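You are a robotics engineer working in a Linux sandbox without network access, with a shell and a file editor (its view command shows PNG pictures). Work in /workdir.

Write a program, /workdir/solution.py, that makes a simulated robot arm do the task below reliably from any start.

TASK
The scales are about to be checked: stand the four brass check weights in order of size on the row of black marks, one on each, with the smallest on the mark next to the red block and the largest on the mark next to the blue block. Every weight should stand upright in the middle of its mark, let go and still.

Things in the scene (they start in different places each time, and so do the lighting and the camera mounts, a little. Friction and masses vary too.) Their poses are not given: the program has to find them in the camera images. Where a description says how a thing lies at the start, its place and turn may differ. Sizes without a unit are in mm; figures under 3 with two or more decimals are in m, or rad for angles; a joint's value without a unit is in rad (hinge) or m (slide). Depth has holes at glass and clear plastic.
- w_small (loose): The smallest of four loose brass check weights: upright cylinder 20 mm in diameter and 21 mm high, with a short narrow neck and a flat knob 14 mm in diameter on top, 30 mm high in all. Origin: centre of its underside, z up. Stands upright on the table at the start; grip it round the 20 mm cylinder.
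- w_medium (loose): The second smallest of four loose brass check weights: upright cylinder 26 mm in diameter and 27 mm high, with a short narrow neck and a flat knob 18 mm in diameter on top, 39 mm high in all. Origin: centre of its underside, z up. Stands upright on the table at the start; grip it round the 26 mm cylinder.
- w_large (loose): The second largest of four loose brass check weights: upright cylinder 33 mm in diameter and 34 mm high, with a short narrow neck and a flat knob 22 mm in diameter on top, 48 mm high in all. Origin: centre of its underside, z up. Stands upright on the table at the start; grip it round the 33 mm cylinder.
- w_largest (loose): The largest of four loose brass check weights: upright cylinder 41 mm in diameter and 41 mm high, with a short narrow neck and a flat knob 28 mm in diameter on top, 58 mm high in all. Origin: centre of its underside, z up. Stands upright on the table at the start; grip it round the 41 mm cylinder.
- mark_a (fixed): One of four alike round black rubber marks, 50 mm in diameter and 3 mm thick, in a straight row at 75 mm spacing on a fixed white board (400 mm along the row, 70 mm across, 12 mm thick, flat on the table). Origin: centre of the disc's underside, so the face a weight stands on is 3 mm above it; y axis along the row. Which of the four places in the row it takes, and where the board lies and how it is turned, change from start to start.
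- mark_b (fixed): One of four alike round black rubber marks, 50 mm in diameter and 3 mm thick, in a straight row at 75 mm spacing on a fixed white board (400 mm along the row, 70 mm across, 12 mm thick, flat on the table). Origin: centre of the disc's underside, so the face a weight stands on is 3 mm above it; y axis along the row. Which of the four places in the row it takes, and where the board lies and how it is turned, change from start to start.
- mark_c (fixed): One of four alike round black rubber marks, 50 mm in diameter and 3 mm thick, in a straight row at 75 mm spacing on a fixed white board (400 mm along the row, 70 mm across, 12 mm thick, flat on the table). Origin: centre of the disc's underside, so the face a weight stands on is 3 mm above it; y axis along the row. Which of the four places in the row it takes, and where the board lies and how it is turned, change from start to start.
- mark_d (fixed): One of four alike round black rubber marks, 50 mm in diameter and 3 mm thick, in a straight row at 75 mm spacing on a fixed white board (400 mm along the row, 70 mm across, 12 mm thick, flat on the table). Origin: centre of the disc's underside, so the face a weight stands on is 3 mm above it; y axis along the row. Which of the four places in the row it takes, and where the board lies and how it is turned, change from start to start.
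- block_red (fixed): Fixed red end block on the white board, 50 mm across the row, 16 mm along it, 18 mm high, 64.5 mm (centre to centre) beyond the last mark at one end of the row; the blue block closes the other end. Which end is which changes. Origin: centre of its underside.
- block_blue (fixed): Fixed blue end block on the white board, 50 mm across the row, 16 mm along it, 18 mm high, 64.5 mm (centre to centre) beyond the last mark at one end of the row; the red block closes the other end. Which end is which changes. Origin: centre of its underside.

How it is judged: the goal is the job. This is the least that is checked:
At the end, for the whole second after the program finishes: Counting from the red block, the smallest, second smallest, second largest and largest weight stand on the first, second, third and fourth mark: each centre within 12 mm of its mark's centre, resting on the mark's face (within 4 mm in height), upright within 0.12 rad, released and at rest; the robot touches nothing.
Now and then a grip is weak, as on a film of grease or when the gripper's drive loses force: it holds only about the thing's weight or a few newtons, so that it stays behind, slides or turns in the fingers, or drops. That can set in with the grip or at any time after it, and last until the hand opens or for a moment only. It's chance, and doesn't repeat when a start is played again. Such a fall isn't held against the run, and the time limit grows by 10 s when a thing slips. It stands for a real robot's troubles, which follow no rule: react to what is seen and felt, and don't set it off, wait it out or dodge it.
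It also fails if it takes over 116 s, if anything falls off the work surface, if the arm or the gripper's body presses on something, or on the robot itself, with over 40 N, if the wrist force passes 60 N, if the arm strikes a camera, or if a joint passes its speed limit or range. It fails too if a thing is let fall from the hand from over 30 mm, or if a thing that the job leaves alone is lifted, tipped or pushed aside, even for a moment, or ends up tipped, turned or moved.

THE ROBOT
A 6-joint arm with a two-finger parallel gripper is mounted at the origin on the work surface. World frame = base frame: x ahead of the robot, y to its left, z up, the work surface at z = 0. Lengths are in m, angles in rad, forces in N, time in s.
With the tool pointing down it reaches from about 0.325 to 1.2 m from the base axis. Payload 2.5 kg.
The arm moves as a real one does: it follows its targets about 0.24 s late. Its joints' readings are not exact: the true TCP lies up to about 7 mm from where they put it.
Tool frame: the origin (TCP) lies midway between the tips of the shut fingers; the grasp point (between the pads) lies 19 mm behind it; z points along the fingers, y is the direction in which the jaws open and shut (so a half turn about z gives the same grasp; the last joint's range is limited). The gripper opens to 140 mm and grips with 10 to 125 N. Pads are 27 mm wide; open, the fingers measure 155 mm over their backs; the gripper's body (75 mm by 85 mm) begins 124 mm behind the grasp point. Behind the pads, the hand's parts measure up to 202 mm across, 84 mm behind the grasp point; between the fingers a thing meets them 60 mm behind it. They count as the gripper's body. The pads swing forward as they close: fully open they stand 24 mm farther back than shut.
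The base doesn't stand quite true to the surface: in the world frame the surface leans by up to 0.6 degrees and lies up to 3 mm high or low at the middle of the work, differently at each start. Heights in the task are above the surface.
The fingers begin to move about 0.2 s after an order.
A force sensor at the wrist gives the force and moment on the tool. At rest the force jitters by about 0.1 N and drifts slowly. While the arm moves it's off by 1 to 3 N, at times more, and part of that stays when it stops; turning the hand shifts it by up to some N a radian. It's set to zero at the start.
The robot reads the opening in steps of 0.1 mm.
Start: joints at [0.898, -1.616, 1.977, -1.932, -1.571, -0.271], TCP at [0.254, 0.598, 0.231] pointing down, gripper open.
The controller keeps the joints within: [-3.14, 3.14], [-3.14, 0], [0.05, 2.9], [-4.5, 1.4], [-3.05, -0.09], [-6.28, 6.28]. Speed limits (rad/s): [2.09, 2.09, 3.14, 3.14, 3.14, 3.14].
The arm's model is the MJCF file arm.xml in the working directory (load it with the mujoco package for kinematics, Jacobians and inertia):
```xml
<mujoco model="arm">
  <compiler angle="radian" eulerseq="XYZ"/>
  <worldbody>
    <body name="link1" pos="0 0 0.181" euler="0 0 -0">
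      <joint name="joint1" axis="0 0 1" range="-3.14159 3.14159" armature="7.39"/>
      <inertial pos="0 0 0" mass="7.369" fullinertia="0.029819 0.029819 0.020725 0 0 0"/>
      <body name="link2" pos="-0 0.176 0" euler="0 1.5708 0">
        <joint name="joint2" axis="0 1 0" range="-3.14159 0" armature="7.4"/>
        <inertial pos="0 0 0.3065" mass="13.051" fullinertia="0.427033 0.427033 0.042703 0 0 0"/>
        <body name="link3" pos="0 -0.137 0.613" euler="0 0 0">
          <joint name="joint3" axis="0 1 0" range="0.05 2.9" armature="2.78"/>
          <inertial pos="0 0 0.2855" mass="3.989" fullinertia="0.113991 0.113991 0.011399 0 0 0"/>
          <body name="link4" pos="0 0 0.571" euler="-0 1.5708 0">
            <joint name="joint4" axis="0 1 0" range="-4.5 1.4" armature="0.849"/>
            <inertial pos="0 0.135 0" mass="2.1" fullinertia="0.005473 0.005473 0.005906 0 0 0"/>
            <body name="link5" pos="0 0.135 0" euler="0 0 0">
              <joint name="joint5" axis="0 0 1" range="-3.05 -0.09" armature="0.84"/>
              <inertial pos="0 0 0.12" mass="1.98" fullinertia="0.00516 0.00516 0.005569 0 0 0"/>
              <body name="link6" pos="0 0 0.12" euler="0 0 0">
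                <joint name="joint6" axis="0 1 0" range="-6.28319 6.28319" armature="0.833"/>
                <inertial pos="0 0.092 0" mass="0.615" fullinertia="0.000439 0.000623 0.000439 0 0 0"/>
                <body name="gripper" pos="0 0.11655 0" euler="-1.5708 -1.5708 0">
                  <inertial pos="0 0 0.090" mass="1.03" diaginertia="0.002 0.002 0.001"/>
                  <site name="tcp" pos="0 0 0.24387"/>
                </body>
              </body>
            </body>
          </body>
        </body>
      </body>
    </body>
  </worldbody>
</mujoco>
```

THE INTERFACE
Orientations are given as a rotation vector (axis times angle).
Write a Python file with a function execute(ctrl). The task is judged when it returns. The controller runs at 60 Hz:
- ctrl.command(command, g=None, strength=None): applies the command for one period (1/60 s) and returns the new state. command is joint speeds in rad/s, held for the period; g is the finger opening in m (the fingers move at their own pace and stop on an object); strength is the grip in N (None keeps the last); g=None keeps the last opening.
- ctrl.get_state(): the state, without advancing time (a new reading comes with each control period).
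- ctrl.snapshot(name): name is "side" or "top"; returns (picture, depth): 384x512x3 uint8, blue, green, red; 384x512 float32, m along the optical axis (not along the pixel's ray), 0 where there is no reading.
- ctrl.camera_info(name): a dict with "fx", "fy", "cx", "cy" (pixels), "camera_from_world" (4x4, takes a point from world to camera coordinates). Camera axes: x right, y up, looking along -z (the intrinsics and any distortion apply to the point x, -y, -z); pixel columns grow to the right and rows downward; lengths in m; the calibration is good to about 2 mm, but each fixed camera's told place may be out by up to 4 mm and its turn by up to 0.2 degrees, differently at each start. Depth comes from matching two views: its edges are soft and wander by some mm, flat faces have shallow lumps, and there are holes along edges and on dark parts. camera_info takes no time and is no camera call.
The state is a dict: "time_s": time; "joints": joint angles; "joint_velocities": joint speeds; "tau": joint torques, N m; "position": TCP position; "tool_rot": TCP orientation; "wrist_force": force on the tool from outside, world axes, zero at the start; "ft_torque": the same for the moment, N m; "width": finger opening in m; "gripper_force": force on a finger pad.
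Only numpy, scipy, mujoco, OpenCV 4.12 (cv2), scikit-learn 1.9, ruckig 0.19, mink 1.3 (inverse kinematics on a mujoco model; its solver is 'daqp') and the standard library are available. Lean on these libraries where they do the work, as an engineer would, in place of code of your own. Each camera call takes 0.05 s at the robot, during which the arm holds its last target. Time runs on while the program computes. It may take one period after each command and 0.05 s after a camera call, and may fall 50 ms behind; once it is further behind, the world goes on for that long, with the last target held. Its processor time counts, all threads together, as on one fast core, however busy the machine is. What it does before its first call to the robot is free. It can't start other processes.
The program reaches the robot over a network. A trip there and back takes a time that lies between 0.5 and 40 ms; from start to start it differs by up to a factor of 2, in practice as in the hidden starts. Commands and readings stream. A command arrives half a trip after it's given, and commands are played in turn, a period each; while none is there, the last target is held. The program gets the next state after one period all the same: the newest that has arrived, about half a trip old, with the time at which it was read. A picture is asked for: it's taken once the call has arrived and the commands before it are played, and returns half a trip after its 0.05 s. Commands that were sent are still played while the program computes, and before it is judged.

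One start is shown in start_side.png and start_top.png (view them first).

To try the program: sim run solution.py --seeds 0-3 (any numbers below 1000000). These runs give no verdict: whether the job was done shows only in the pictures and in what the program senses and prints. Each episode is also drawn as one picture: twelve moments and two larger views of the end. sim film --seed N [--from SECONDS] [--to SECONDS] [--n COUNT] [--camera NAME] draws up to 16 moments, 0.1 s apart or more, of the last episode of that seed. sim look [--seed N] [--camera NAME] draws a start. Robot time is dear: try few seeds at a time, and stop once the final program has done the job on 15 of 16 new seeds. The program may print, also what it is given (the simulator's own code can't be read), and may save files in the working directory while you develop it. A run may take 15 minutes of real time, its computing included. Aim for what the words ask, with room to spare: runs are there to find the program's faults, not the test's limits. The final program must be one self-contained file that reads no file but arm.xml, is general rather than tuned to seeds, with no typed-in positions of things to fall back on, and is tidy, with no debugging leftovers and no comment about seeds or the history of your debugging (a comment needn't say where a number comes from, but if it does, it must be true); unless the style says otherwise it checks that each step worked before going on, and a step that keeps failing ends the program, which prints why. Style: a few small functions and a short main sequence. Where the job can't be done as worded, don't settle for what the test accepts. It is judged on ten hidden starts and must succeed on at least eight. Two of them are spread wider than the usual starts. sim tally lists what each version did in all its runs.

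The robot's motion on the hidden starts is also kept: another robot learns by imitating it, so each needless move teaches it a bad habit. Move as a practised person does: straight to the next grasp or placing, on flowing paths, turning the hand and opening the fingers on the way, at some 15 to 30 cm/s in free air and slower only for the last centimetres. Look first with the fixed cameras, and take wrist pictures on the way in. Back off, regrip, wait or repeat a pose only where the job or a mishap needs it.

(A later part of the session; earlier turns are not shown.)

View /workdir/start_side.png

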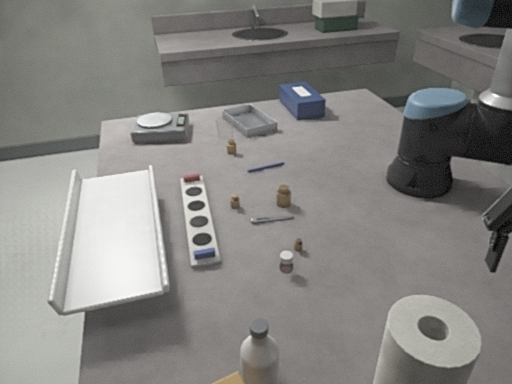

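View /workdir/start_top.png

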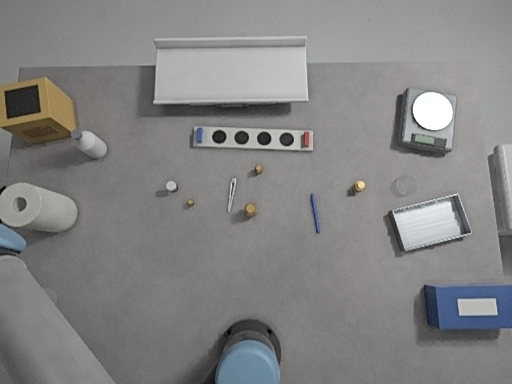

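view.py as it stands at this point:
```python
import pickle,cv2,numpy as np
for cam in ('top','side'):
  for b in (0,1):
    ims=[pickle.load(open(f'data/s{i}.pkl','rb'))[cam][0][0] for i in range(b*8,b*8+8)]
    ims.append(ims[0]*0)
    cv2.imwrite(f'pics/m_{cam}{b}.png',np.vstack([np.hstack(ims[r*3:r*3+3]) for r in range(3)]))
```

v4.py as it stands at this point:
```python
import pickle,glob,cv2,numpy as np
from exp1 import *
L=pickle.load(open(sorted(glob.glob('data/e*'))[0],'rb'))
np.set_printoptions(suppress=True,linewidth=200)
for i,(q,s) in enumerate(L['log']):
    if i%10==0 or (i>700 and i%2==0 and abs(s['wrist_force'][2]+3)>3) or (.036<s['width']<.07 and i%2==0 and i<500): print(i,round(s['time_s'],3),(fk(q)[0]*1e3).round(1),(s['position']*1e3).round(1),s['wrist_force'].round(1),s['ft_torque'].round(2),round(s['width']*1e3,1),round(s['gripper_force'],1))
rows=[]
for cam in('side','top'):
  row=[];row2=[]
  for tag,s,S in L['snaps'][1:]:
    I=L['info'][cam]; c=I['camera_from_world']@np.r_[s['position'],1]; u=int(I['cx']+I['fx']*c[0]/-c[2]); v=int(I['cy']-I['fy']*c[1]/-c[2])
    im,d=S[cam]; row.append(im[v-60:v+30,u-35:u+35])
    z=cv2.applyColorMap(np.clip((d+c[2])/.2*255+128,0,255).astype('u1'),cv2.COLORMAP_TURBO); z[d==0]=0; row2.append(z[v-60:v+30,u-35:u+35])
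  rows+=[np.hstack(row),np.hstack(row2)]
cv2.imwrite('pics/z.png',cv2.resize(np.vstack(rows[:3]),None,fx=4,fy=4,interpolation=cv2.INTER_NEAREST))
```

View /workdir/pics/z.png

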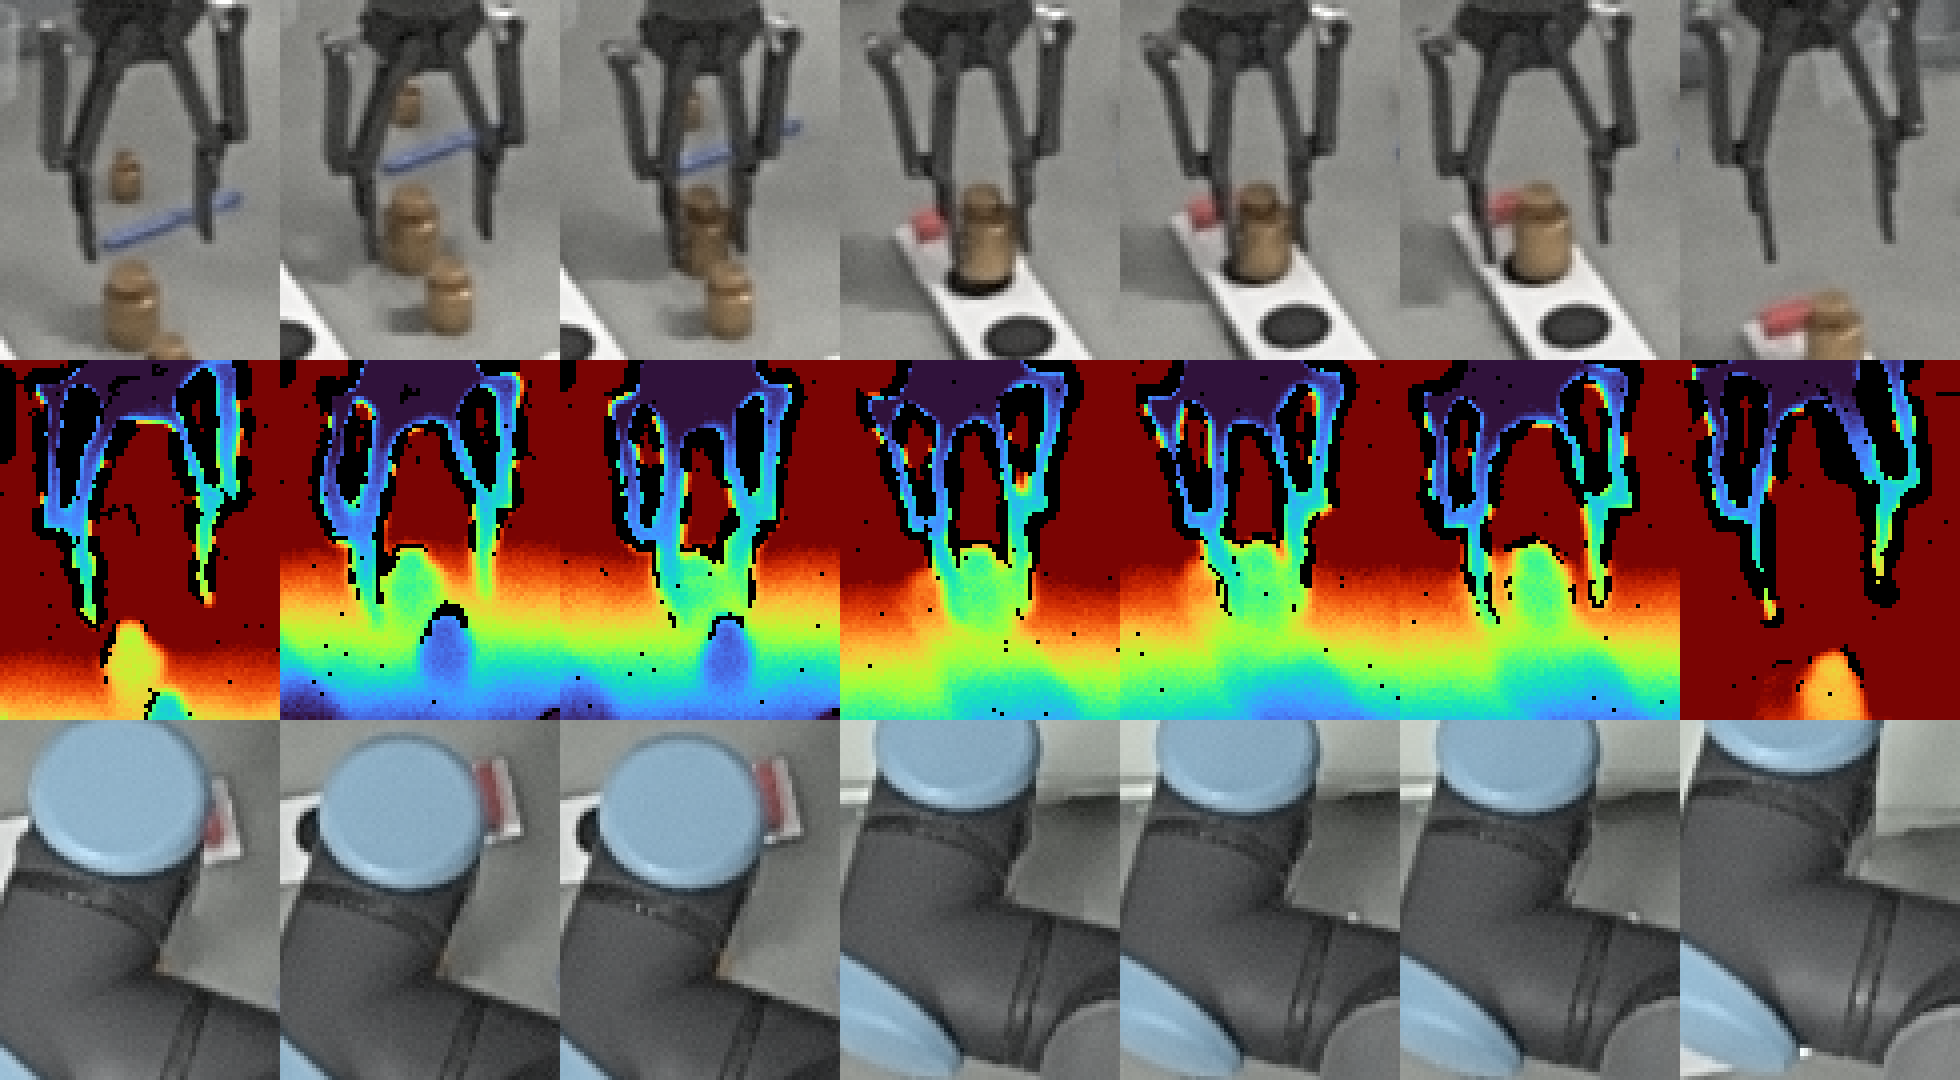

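```bash
cd /workdir; cat > solution.py <<'E'
"""Stand four brass check weights on their marks, smallest by the red block.

The fixed cameras find the board, the weights and the clutter by matching
silhouettes. On the way in, the side camera corrects the hand's aim; each weight
is set down by touch and checked in the picture. Positions are in the table
frame: the world frame, levelled so that the table top is z = 0.
"""
from dataclasses import dataclass, replace
from itertools import product

import cv2
import mink
import mujoco
import numpy as np
from ruckig import InputParameter, Ruckig, Trajectory
from scipy.optimize import linear_sum_assignment
from scipy.spatial import cKDTree
from scipy.spatial.transform import Rotation

DT = 1 / 60
UP = np.array([0.0, 0.0, 1.0])
JOINT_SPEEDS = 0.7 * np.array([2.09, 2.09, 3.14, 3.14, 3.14, 3.14])
SPEED, CREEP, TURN_SPEED = 0.28, 0.006, 1.5
GRIP = 22.0             # N: ample for 0.5 kg, yet gives way if a weight is set down hard
TOUCH = 4.0             # N of added upward force that count as contact
JAW_ROOM = 0.024        # opening beyond a weight's diameter
PAD_HALF = 0.0135
BOARD_TOP, MARK_TOP, MARK_RADIUS, MARK_PITCH, BLOCK_SPAN = 0.012, 0.015, 0.025, 0.075, 0.354
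GLASS_HEIGHT = 0.085    # assumed for whatever gives no depth
ON_MARK = 0.007         # a weight farther than this from its mark's middle is set again
GOOD_MATCH = 0.75
MAX_MISHAPS = 6


class Mishap(Exception):
    """A step did not work; look again and retry."""


class GiveUp(Exception):
    """The job cannot go on."""


# ------------------------------------------------------------------ shapes

@dataclass
class Weight:
    name: str
    diameter: float
    shoulder: float             # height of the cylinder
    knob: float
    height: float
    base: np.ndarray = None     # centre of the underside
    axis: np.ndarray = None     # from the underside to the knob

    @property
    def upright(self):
        return self.axis[2] > 0.9

    @property
    def middle(self):
        return self.base + self.axis * self.height / 2

    def solids(self):
        neck = self.shoulder + 0.4 * (self.height - self.shoulder)
        return [cylinder(self.base, self.axis, self.diameter / 2, 0, self.shoulder),
                cylinder(self.base, self.axis, self.knob / 4, self.shoulder, neck),
                cylinder(self.base, self.axis, self.knob / 2, neck, self.height)]


def heading(angle):
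    return np.array([np.cos(angle), np.sin(angle), 0.0])


def unit(vector):
    return vector / np.linalg.norm(vector)


def across(direction):
    """The level unit vector square to a direction."""
    return unit(np.array([-direction[1], direction[0], 0.0]))


def cylinder(base, axis, radius, start, end):
    """Points round both rims of a cylinder that is upright or level."""
    a, b = np.eye(3)[:2] if abs(axis[2]) > 0.9 else (UP, across(axis))
    angles = np.linspace(0, 2 * np.pi, 20, endpoint=False)[:, None]
    rim = base + radius * (np.cos(angles) * a + np.sin(angles) * b)
    return np.vstack([rim + start * axis, rim + end * axis])


def hand_rotation(jaws, pointing=-UP):
    return np.column_stack([np.cross(jaws, pointing), jaws, pointing])


def hand_boxes(opening):
    """Tool-frame (low, high) corners: two pads, two finger backs, links, body, wrist."""
    half = opening / 2
    tip = np.sqrt(0.1 ** 2 - (half - 0.005) ** 2) - 0.1     # pads swing back as they open
    boxes = []
    for thickness, start in ((0.0075, tip), (0.012, tip - 0.035)):
        boxes += [((-PAD_HALF, y, tip - 0.07), (PAD_HALF, y + thickness, start))
                  for y in (half, -half - thickness)]
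    links = max(half + 0.031, 0.065)
    boxes += [((-0.02, -links, -0.18), (0.02, links, tip - 0.068)),
              ((-0.045, -0.05, -0.31), (0.045, 0.05, -0.143)),
              ((-0.15, -0.15, -0.42), (0.15, 0.15, -0.31))]
    return np.array(boxes)


def clearance(points, position, rotation, opening):
    """Distance from the hand to the nearest point, negative inside the hand."""
    local = (points - position) @ rotation
    gaps = [np.maximum(low - local, local - high).max(axis=1).min(initial=1.0)
            for low, high in hand_boxes(opening)]
    return min(gaps)


# ------------------------------------------------------------------ cameras

class Camera:
    def __init__(self, ctrl, name):
        info = ctrl.camera_info(name)
        self.ctrl, self.name = ctrl, name
        lens = np.array([[info["fx"], 0, info["cx"]], [0, info["fy"], info["cy"]], [0, 0, 1]])
        self.matrix = lens @ np.diag([1, -1, -1]) @ np.array(info["camera_from_world"])[:3]

    @property
    def origin(self):
        return -np.linalg.solve(self.matrix[:, :3], self.matrix[:, 3])

    def shoot(self):
        image, self.depth = self.ctrl.snapshot(self.name)
        self.image = image.astype(np.float32)
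        blue, green, red = cv2.split(self.image)
        self.grey = (blue + green + red) / 3
        warm = (red + green) / 2
        yellow = (warm - blue) / (warm + blue + 20)
        yellow -= np.median(yellow[::8, ::8])
        self.brass = np.clip(yellow, 0, 0.26) * (green - blue > 0.3 * (red - blue))

    def project(self, points):
        scaled = points @ self.matrix[:, :3].T + self.matrix[:, 3]
        return scaled[..., :2] / scaled[..., 2:]

    def rays(self, pixels):
        inverse = np.linalg.inv(self.matrix[:, :3])
        return pixels @ inverse[:, :2].T + inverse[:, 2]

    def cast(self, pixels, height):
        """Where the pixels' rays meet the level plane at a height."""
        rays, origin = self.rays(pixels), self.origin
        return origin + rays * (height - origin[2]) / rays[..., 2:]

    def points(self, mask):
        """Points measured by depth under a mask."""
        rows, columns = np.nonzero(mask & (self.depth > 0))
        return self.origin + self.rays(np.column_stack([columns, rows])) * self.depth[rows, columns, None]

    def level(self):
        """Fit the table, z = plane . (x, y, 1), and work in heights above it from now on."""
        sample = np.zeros(self.depth.shape, bool)
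        sample[::3, ::3] = True
        points = self.points(sample)
        points = points[(np.abs(points[:, :2] - [0.52, 0]) < [0.27, 0.5]).all(axis=1)]
        terms, plane = np.column_stack([points[:, :2], np.ones(len(points))]), np.zeros(3)
        for band in (0.02, 0.008, 0.005, 0.005):
            flat = np.abs(terms @ plane - points[:, 2]) < band
            plane = np.linalg.lstsq(terms[flat], points[flat, 2], rcond=None)[0]
        self.matrix[:, [0, 1, 3]] += np.outer(self.matrix[:, 2], plane)
        return plane

    def move(self, shift):
        self.matrix[:, 3] -= self.matrix[:, :3] @ shift

    def draw(self, solids, corner, size, blur):
        """Soft silhouette of convex solids in a window of the picture."""
        fine = np.zeros((size[1] * 4, size[0] * 4), np.uint8)
        for solid in solids:
            outline = ((self.project(solid) - corner + 0.5) * 4 - 0.5) * 16
            cv2.fillConvexPoly(fine, cv2.convexHull(outline.round().astype(np.int32)), 255, shift=4)
        coarse = cv2.resize(fine, tuple(size), interpolation=cv2.INTER_AREA)
        return cv2.GaussianBlur(coarse.astype(np.float32) / 255, (0, 0), blur)

    def match(self, feature, solids, reach, ignore=(), window=None, blur=1.0):
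        """Pixel shift and correlation of the solids' silhouette in a feature image."""
        pixels = self.project(np.vstack(solids) if window is None else window)
        low = np.maximum(pixels.min(axis=0) - reach - 2, 0).astype(int)
        high = np.minimum(pixels.max(axis=0) + reach + 4, feature.shape[::-1]).astype(int)
        if (high - low).min() < 8:
            return np.zeros(2), 0.0
        seen = feature[low[1]:high[1], low[0]:high[0]]
        mask = (self.draw(ignore, low, high - low, 1.2) < 0.1).astype(np.float32)
        model = self.draw(solids, low - reach, high - low + 2 * reach, blur)
        scores = cv2.matchTemplate(model, seen, cv2.TM_CCOEFF_NORMED, mask=mask)
        scores = np.nan_to_num(scores, posinf=0, neginf=0)
        row, column = np.unravel_index(scores.argmax(), scores.shape)
        if min(row, column) == 0 or max(row, column) == 2 * reach:
            return np.zeros(2), 0.0
        lines = np.array([scores[row, column - 1:column + 2], scores[row - 1:row + 2, column]])
        slope, bend = (lines[:, 2] - lines[:, 0]) / 2, np.minimum(lines @ [1, -2, 1], -1e-6)
        peak = scores[row, column] - (slope ** 2 / bend).sum() / 2
        return reach - np.array([column, row]) + slope / bend, float(peak)

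    def slide(self, point, shift):
        """The level move of a point that shifts its image by so many pixels."""
        return self.cast(self.project(point) + shift, point[2]) - point


def blobs(mask, least, most):
    """Centre pixels of the mask's patches whose area lies in a range."""
    _, _, stats, centres = cv2.connectedComponentsWithStats(mask.astype(np.uint8))
    return [c for c, area in zip(centres[1:], stats[1:, cv2.CC_STAT_AREA]) if least <= area <= most]


def find_marks(top):
    """The middles of the four marks' faces, counted from the red block."""
    blue, green, red = cv2.split(top.image)
    reds = blobs((red > 1.35 * green) & (green < 1.2 * blue) & (red > 70), 25, 250)
    blues = blobs((blue > 1.3 * red) & (blue > 70), 25, 250)
    steps = (np.arange(4)[:, None] - 1.5) * MARK_PITCH
    for ends in product(reds, blues):
        first, last = top.cast(np.array(ends), 0.026) * [1, 1, 0] + MARK_TOP * UP
        if abs(np.linalg.norm(last - first) - BLOCK_SPAN) > 0.02:
            continue
        marks, scores = see_marks(top, (first + last) / 2 + steps * unit(last - first))
        if min(scores) > 0.6:
            return marks.mean(axis=0) + steps * unit((steps * marks).sum(axis=0))
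    raise GiveUp("no row of four marks between a red and a blue block is in sight")


def see_marks(camera, marks):
    """Where a camera sees marks that are roughly known, and how well."""
    discs = [cylinder(mark, UP, MARK_RADIUS, -0.003, 0) for mark in marks]
    dark = -np.minimum(camera.grey, np.median(camera.grey))
    fits = [camera.match(dark, discs, 5, window=disc, blur=0.6) for disc in discs]
    return (np.array([mark + camera.slide(mark, shift) for mark, (shift, _) in zip(marks, fits)]),
            np.array([score for _, score in fits]))


def find_clutter(top, weights, hand):
    """Top points of everything on the table but the weights and the robot."""
    hole = cv2.morphologyEx((top.depth == 0).astype(np.uint8), cv2.MORPH_OPEN, np.ones((5, 5)))
    glass = top.cast(np.argwhere(hole)[:, ::-1], GLASS_HEIGHT / 2) + GLASS_HEIGHT / 2 * UP
    # Long thin things lie too flat for depth, but stand out from the table in colour.
    contrast = np.abs(top.image - cv2.medianBlur(top.image.astype(np.uint8), 21)).max(axis=2)
    _, labels, stats, _ = cv2.connectedComponentsWithStats((contrast > 20).astype(np.uint8))
    long = np.hypot(stats[:, cv2.CC_STAT_WIDTH], stats[:, cv2.CC_STAT_HEIGHT]) > 26
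    flat = top.cast(np.argwhere(long[labels] & (labels > 0))[:, ::-1], 0.005) + 0.005 * UP
    solid = top.points(top.depth > 0)
    points = np.vstack([glass, flat, solid[(solid[:, 2] > 0.01) & (solid[:, 2] < 0.3)]])
    keep = np.hypot(points[:, 0], points[:, 1]) > 0.31
    keep &= (np.linalg.norm(points[:, :2] - hand[:2], axis=1) > 0.12) | (points[:, 2] < hand[2] - 0.01)
    for weight in weights:
        radius = weight.diameter / 2 if weight.upright else weight.height * 0.6
        keep &= np.linalg.norm(points[:, :2] - weight.middle[:2], axis=1) > radius + 0.012
    points = points[keep][np.argsort(-points[keep, 2])]
    cells = np.round(points[:, :2] / 0.005) @ [4096, 1]
    return points[np.unique(cells, return_index=True)[1]]


class Scene:
    """What is known of the table: the marks, the weights (smallest first) and the clutter."""

    def __init__(self, ctrl):
        self.weights = [Weight("smallest", 0.020, 0.021, 0.014, 0.030),
                        Weight("second smallest", 0.026, 0.027, 0.018, 0.039),
                        Weight("second largest", 0.033, 0.034, 0.022, 0.048),
                        Weight("largest", 0.041, 0.041, 0.028, 0.058)]
        self.top, self.side = Camera(ctrl, "top"), Camera(ctrl, "side")
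        self.top.shoot()
        self.side.shoot()
        self.plane = (self.top.level() + self.side.level()) / 2
        self.marks = find_marks(self.top)
        # The two cameras disagree by some millimetres: make them meet halfway.
        seen, scores = see_marks(self.side, self.marks)
        if scores.max() < 0.6:
            raise GiveUp("the side camera does not see the marks")
        half = np.median((seen - self.marks)[scores >= 0.6], axis=0) / 2
        self.top.move(half)
        self.side.move(-half)
        self.marks += half
        self.find_weights(self.weights, [UP])
        self.clutter = find_clutter(self.top, self.weights, ctrl.get_state()["position"])

    def others(self, weight):
        return [w for w in self.weights if w.name != weight.name and w.base is not None]

    def support(self, point):
        """Height of what a weight at this place rests on."""
        row, offset = unit(self.marks[3] - self.marks[0]), point - self.marks.mean(axis=0)
        if np.linalg.norm((self.marks - point)[:, :2], axis=1).min() < MARK_RADIUS:
            return MARK_TOP
        return BOARD_TOP if abs(offset @ row) < 0.2 and abs(offset @ across(row)) < 0.035 else 0.0

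    def see(self, camera, weight, reach):
        """The weight moved level to where a camera sees it, and the match's score."""
        others = [solid for other in self.others(weight) for solid in other.solids()]
        shift, score = camera.match(camera.brass, weight.solids(), reach, others)
        return replace(weight, base=weight.base + camera.slide(weight.middle, shift)), score

    def explain(self, pixel, weight, axes):
        """The pose and score that best explain a brass patch of the top picture by this weight."""
        fits = []
        for axis in axes:
            rise = weight.height / 2 if abs(axis[2]) > 0.9 else weight.diameter / 2
            middle = self.top.cast(pixel, rise + self.support(self.top.cast(pixel, rise + BOARD_TOP / 2)))
            pose, score = self.see(self.top, replace(weight, base=middle - axis * weight.height / 2, axis=axis), 3)
            if len(axes) > 1:
                score = (score + max(self.see(self.side, pose, 3)[1], 0.7)) / 2
            fits.append((pose, score))
        return max(fits, key=lambda fit: fit[1])

    def find_weights(self, lost, axes):
        """Share the brass patches that no known weight accounts for among the lost weights."""
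        for weight in lost:
            weight.base = None
        brass = self.top.brass > 0.1
        known = [solid for weight in self.others(lost[0]) for solid in weight.solids()]
        if known:
            brass &= self.top.draw(known, 0, brass.shape[::-1], 1.2) < 0.05
        pixels = [p for p in blobs(brass, 12, 450)
                  if 0.8 < self.top.depth[int(p[1]) - 1:int(p[1]) + 2, int(p[0]) - 1:int(p[0]) + 2].max(initial=0)]
        fits = [[self.explain(pixel, weight, axes) for pixel in pixels] for weight in lost]
        scores = np.array([[score for _, score in row] for row in fits])
        rows, columns = linear_sum_assignment(scores, maximize=True)
        if len(rows) < len(lost) or scores[rows, columns].min() < GOOD_MATCH:
            raise GiveUp("cannot find all of these weights: " + ", ".join(w.name for w in lost))
        for weight, row, column in zip(lost, fits, columns):
            weight.base, weight.axis = row[column][0].base, row[column][0].axis
E
cat > off.py <<'E'
import pickle,time,cv2,numpy as np,solution as S
np.set_printoptions(suppress=True,linewidth=200,precision=3)
class C:
    def __init__(s,D,k=0): s.D=D; s.k=k
    def camera_info(s,n): return s.D[n+'_info']
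    def snapshot(s,n): return s.D[n][s.k]
    def get_state(s): return s.D['state']
if __name__=='__main__':
  ims=[]
  for i in range(16):
    D=pickle.load(open(f'data/s{i}.pkl','rb')); t=time.process_time(); sc=S.Scene(C(D)); t=time.process_time()-t
    mt,st=S.see_marks(sc.top,sc.marks); ms,ss=S.see_marks(sc.side,sc.marks)
    print(i,'t %.2f'%t,len(sc.clutter),'span %.1f %.1f'%(np.linalg.norm(mt[3]-mt[0])*1e3,np.linalg.norm(ms[3]-ms[0])*1e3),st,ss, sc.marks[[0,3],:2].ravel())
    for w in sc.weights:
        p,s=sc.see(sc.side,w,4)
        print('    ',w.base[:2],np.array([sc.see(sc.top,S.replace(o,name=w.name,base=w.base,axis=w.axis),3)[1] for o in sc.weights]),'side %.2f'%s,((p.base-w.base)[:2]*1e3).round(1))
    im=np.zeros((300,480,3),'u1')
    for p in sc.clutter: cv2.circle(im,(int(240-p[1]*330),int(350-p[0]*330)),1,cv2.applyColorMap(np.uint8([[min(255,30+p[2]*1800)]]),cv2.COLORMAP_TURBO)[0,0].tolist(),-1)
    for w in sc.weights: cv2.circle(im,(int(240-w.base[1]*330),int(350-w.base[0]*330)),int(w.diameter*165),(255,255,255),-1)
    ims.append(im)
  cv2.imwrite('pics/z.png',np.vstack([np.hstack(ims[r*4:r*4+4]) for r in range(4)]))
E
python off.py
```

View /workdir/pics/z.png

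```text
0 t 1.54 12341 span 223.8 220.6 [0.877 0.884 0.868 0.885] [0.787 0.857 0.853 0.827] [ 0.646 -0.196  0.685  0.026]
     [0.422 0.032] [0.961 0.944 0.834 0.681] side 0.98 [-1.1 -0.5]
     [ 0.425 -0.072] [0.914 0.986 0.943 0.813] side 0.96 [-1.7 -0.8]
     [0.35  0.318] [0.816 0.919 0.965 0.899] side 0.97 [-1.5 -2.4]
     [ 0.374 -0.203] [0.668 0.811 0.931 0.979] side 0.97 [-0.6  1.5]
1 t 0.88 12626 span 222.7 220.1 [0.875 0.86  0.861 0.872] [0.802 0.796 0.79  0.816] [ 0.636 -0.014  0.6    0.208]
     [0.32  0.345] [0.973 0.932 0.798 0.641] side 0.95 [-2.3 -0.7]
     [ 0.464 -0.206] [0.929 0.991 0.937 0.797] side 0.96 [-2.4 -1.3]
     [0.509 0.058] [0.827 0.936 0.984 0.918] side 0.96 [-2.4 -2.4]
     [ 0.513 -0.019] [0.705 0.838 0.947 0.981] side 0.95 [-2.9  1.5]
2 t 0.40 12627 span 224.1 220.5 [0.884 0.879 0.885 0.889] [0.836 0.846 0.847 0.812] [ 0.693  0.093  0.66  -0.129]
     [ 0.396 -0.358] [0.978 0.957 0.824 0.652] side 0.99 [1.  0.9]
     [0.482 0.123] [0.919 0.974 0.921 0.772] side 0.95 [-1.6 -4.1]
     [ 0.512 -0.081] [0.811 0.936 0.982 0.903] side 0.97 [-0.4  0.6]
     [0.458 0.415] [0.671 0.795 0.903 0.962] side 0.97 [-1.6 -3.5]
3 t 0.80 13895 span 223.4 220.9 [0.854 0.811 0.844 0.894] [0.881 0.879 0.876 0.82 ] [ 0.622  0.118  0.628 -0.107]
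     [0.475 0.405] [0.945 0.897 0.77  0.624] side 0.97 [-1.2  0.2]
     [ 0.513 -0.242] [0.943 0.973 0.891 0.74 ] side 0.98 [-1.3  0.1]
     [0.491 0.11 ] [0.834 0.941 0.979 0.91 ] side 0.96 [-1.5 -0.3]
     [ 0.52  -0.174] [0.694 0.832 0.947 0.97 ] side 0.98 [-1.6 -4. ]
4 t 1.23 13425 span 224.1 221.0 [0.88  0.865 0.871 0.867] [0.763 0.765 0.77  0.829] [ 0.598 -0.037  0.633  0.185]
     [0.546 0.206] [0.976 0.959 0.833 0.672] side 0.97 [-2.2 -2.6]
     [ 0.486 -0.334] [0.9   0.975 0.94  0.806] side 0.96 [0.2 0.3]
     [0.424 0.375] [0.836 0.942 0.976 0.896] side 0.96 [-4.1 -5. ]
     [ 0.408 -0.204] [0.662 0.787 0.913 0.974] side 0.96 [-0.1  0.6]
5 t 0.90 12389 span 223.8 219.6 [0.891 0.889 0.902 0.903] [0.83  0.826 0.821 0.846] [ 0.572 -0.089  0.59   0.135]
     [ 0.479 -0.116] [0.965 0.939 0.824 0.674] side 0.97 [ 0.7 -0.5]
     [0.467 0.016] [0.92  0.987 0.942 0.809] side 0.97 [-0.4 -0.6]
     [ 0.534 -0.399] [0.817 0.937 0.977 0.905] side 0.97 [1.4 2. ]
     [0.409 0.335] [0.64  0.786 0.911 0.969] side 0.97 [-1.7 -4.3]
Traceback (most recent call last):
  File "/workdir/off.py", line 11, in <module>
    D=pickle.load(open(f'data/s{i}.pkl','rb')); t=time.process_time(); sc=S.Scene(C(D)); t=time.process_time()-t
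                                                                          ~~~~~~~^^^^^^
  File "/workdir/solution.py", line 282, in __init__
    self.find_weights(self.weights, [UP])
    ~~~~~~~~~~~~~~~~~^^^^^^^^^^^^^^^^^^^^
  File "/workdir/solution.py", line 327, in find_weights
    raise GiveUp("cannot find all of these weights: " + ", ".join(w.name for w in lost))
solution.GiveUp: cannot find all of these weights: smallest, second smallest, second largest, largest
```

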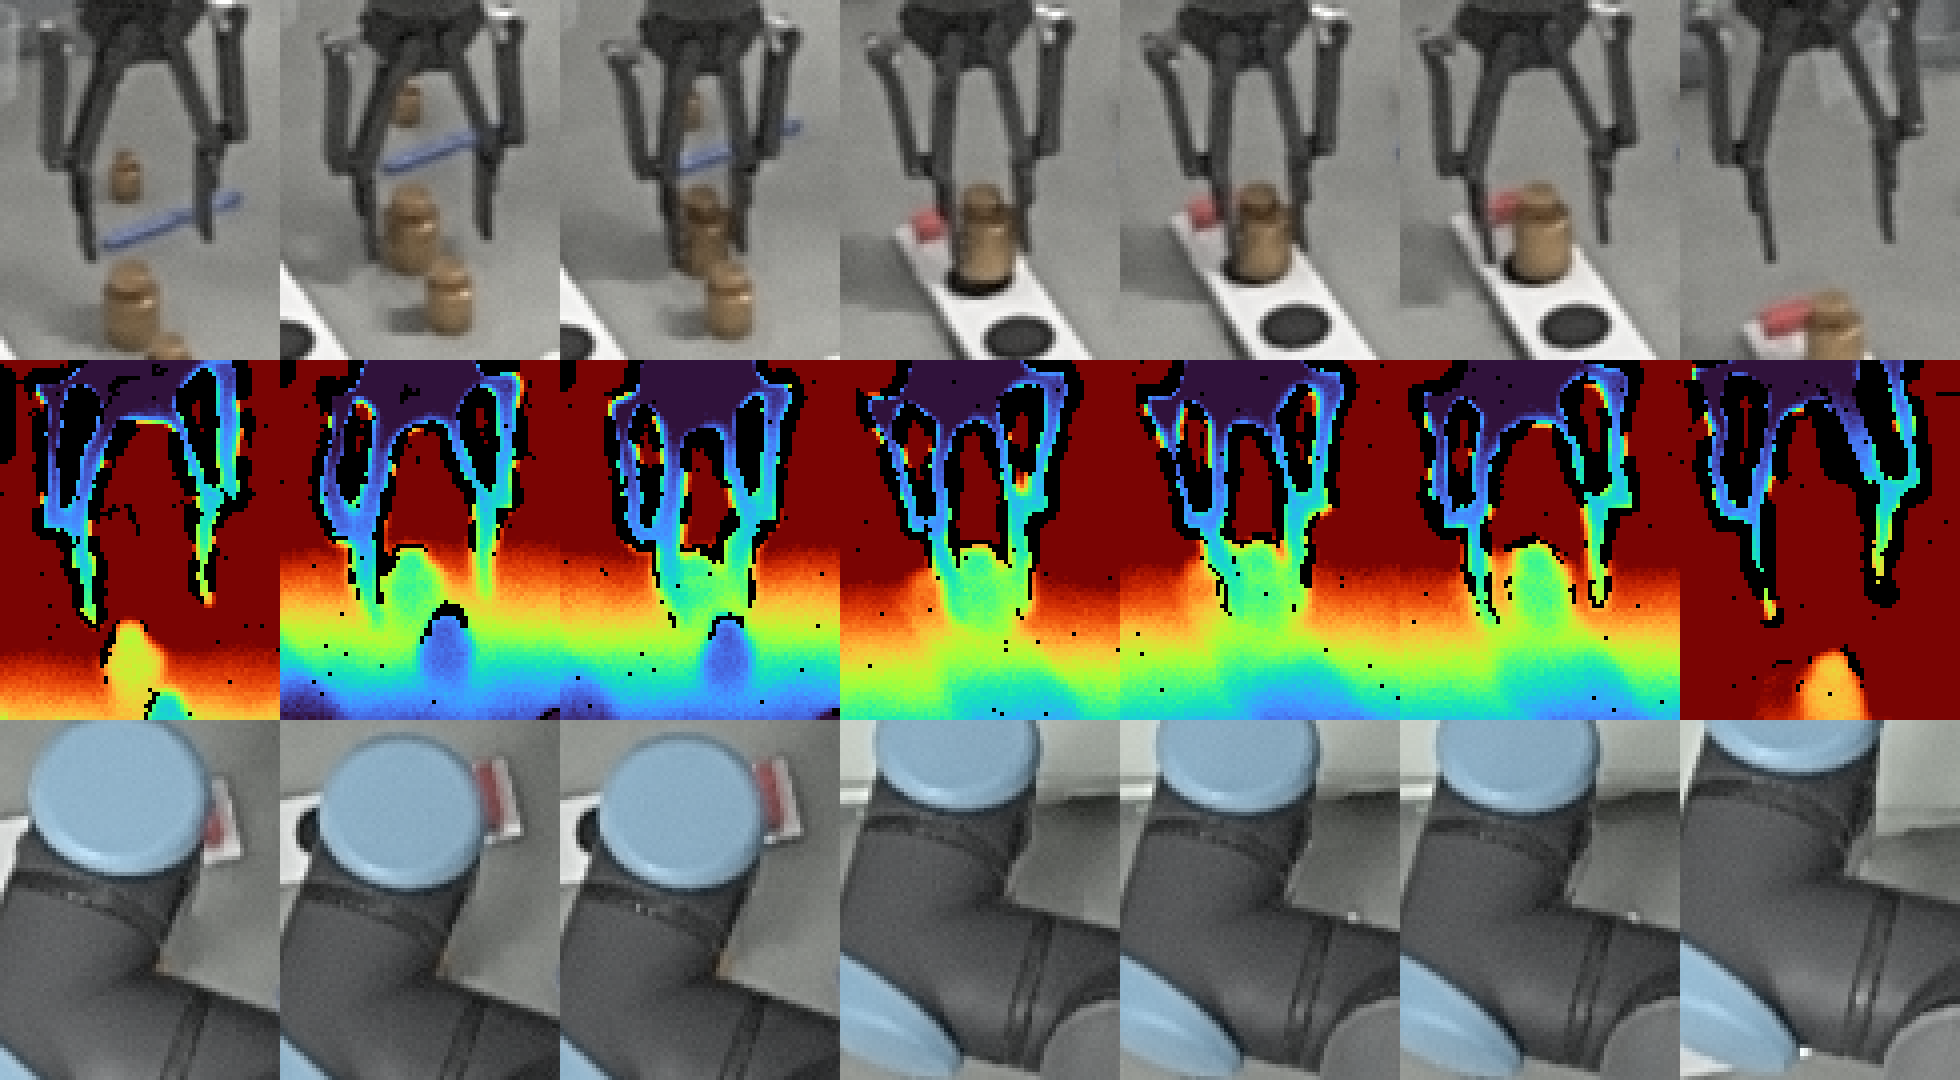

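```bash
cd /workdir; python - <<'E'
s=open('solution.py').read()
a=s.index("        self.image = image.astype"); b=s.index("    def project")
s=s[:a]+'''        # Scaled so that the table, most of the picture, is a neutral grey of 128.
        self.image = image * np.float32(128 / np.median(image[120::6, 100:400:6], axis=(0, 1)))
        blue, green, red = cv2.split(self.image)
        self.grey = (blue + green + red) / 3
        warm = (red + green) / 2
        yellow = (warm - blue) / (warm + blue + 20)
        self.brass = np.clip(yellow, 0, 0.26) * (green - blue > 0.25 * (red - blue))

'''+s[b:]
a=s.index("        marks, scores = see_marks(top"); b=s.index("def find_clutter")
s=s[:a]+'''        marks, found = see_marks(top, (first + last) / 2 + steps * unit(last - first))
        if found.all():
            return marks.mean(axis=0) + steps * unit((steps * marks).sum(axis=0))
    raise GiveUp("no row of four marks between a red and a blue block is in sight")


def see_marks(camera, marks):
    """Where a camera sees marks that are roughly known, and which of them it sees."""
    spots = camera.cast(blobs(camera.grey < 85, 50, 600), MARK_TOP)
    distances, nearest = cKDTree(spots).query(marks)
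    return spots[nearest], distances < 0.022


'''+s[b:]
s=s.replace('''    return [c for c, area in zip(centres[1:], stats[1:, cv2.CC_STAT_AREA]) if least <= area <= most]''','''    areas = stats[:, cv2.CC_STAT_AREA]
    return centres[(areas >= least) & (areas <= most)]''')
s=s.replace('''        seen, scores = see_marks(self.side, self.marks)
        if scores.max() < 0.6:''','''        seen, found = see_marks(self.side, self.marks)
        if not found.any():''').replace("[scores >= 0.6]","[found]")
s=s.replace("cv2.medianBlur(top.image.astype(np.uint8), 21)","cv2.medianBlur(cv2.convertScaleAbs(top.image), 21)")
open('solution.py','w').write(s)
E
export OMP_NUM_THREADS=1 OPENBLAS_NUM_THREADS=1; python off.py
```

View /workdir/pics/z.png

```text
0 t 0.54 12326 span 224.5 224.2 [ True  True  True  True] [ True  True  True  True] [ 0.646 -0.194  0.685  0.027]
     [0.423 0.033] [0.958 0.945 0.84  0.689] side 0.98 [-2.3 -2.8]
     [ 0.426 -0.071] [0.91  0.983 0.944 0.819] side 0.96 [-2.9 -3.5]
     [0.35  0.319] [0.815 0.917 0.964 0.902] side 0.97 [-2.6 -4.8]
     [ 0.375 -0.201] [0.668 0.81  0.929 0.979] side 0.97 [-1.6 -0.8]
1 t 0.58 12194 span 223.7 224.2 [ True  True  True  True] [ True  True  True  True] [ 0.636 -0.013  0.6    0.209]
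     [0.321 0.346] [0.972 0.933 0.804 0.649] side 0.95 [-3.2 -2.6]
     [ 0.465 -0.205] [0.931 0.991 0.94  0.804] side 0.96 [-3.4 -3.3]
     [0.509 0.059] [0.829 0.936 0.984 0.917] side 0.96 [-3.4 -4.2]
     [ 0.514 -0.018] [0.705 0.838 0.947 0.981] side 0.95 [-3.8 -0.3]
2 t 0.30 13209 span 225.0 224.3 [ True  True  True  True] [ True  True  True  True] [ 0.692  0.095  0.659 -0.128]
     [ 0.396 -0.357] [0.977 0.959 0.847 0.695] side 0.99 [ 0.4 -2. ]
     [0.483 0.124] [0.923 0.972 0.921 0.793] side 0.95 [-2.4 -6.6]
     [ 0.512 -0.08 ] [0.815 0.936 0.981 0.908] side 0.97 [-1.1 -1.9]
     [0.458 0.416] [0.678 0.799 0.905 0.961] side 0.97 [-2.5 -6.1]
3 t 0.20 13867 span 224.6 224.6 [ True  True  True  True] [ True  True  True  True] [ 0.621  0.12   0.628 -0.105]
     [0.476 0.407] [0.944 0.898 0.77  0.625] side 0.97 [-2.1 -2.3]
     [ 0.512 -0.241] [0.941 0.972 0.891 0.739] side 0.98 [-1.5 -1.4]
     [0.492 0.111] [0.83  0.94  0.978 0.911] side 0.96 [-2.4 -2.6]
     [ 0.52  -0.173] [0.692 0.831 0.946 0.97 ] side 0.98 [-2.7 -6.6]
4 t 0.82 13345 span 225.3 224.3 [ True  True  True  True] [ True  True  True  True] [ 0.598 -0.036  0.633  0.186]
     [0.547 0.207] [0.977 0.957 0.831 0.675] side 0.96 [-3.4 -4.7]
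     [ 0.487 -0.333] [0.902 0.976 0.939 0.803] side 0.96 [-1.  -1.9]
     [0.424 0.376] [0.84  0.943 0.975 0.893] side 0.96 [-5.3 -7.1]
     [ 0.408 -0.203] [0.664 0.791 0.916 0.973] side 0.96 [-1.2 -1.4]
5 t 0.91 13018 span 224.8 224.3 [ True  True  True  True] [ True  True  True  True] [ 0.572 -0.088  0.59   0.136]
     [ 0.48  -0.115] [0.965 0.939 0.817 0.655] side 0.97 [-0.1 -2.4]
     [0.468 0.017] [0.917 0.986 0.943 0.805] side 0.96 [-1.2 -2.7]
     [ 0.534 -0.398] [0.816 0.932 0.977 0.908] side 0.97 [ 0.6 -0. ]
     [0.41  0.336] [0.633 0.782 0.908 0.968] side 0.97 [-2.5 -6.3]
Traceback (most recent call last):
  File "/workdir/off.py", line 11, in <module>
    D=pickle.load(open(f'data/s{i}.pkl','rb')); t=time.process_time(); sc=S.Scene(C(D)); t=time.process_time()-t
                                                                          ~~~~~~~^^^^^^
  File "/workdir/solution.py", line 281, in __init__
    self.find_weights(self.weights, [UP])
    ~~~~~~~~~~~~~~~~~^^^^^^^^^^^^^^^^^^^^
  File "/workdir/solution.py", line 326, in find_weights
    raise GiveUp("cannot find all of these weights: " + ", ".join(w.name for w in lost))
solution.GiveUp: cannot find all of these weights: smallest, second smallest, second largest, largest
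```

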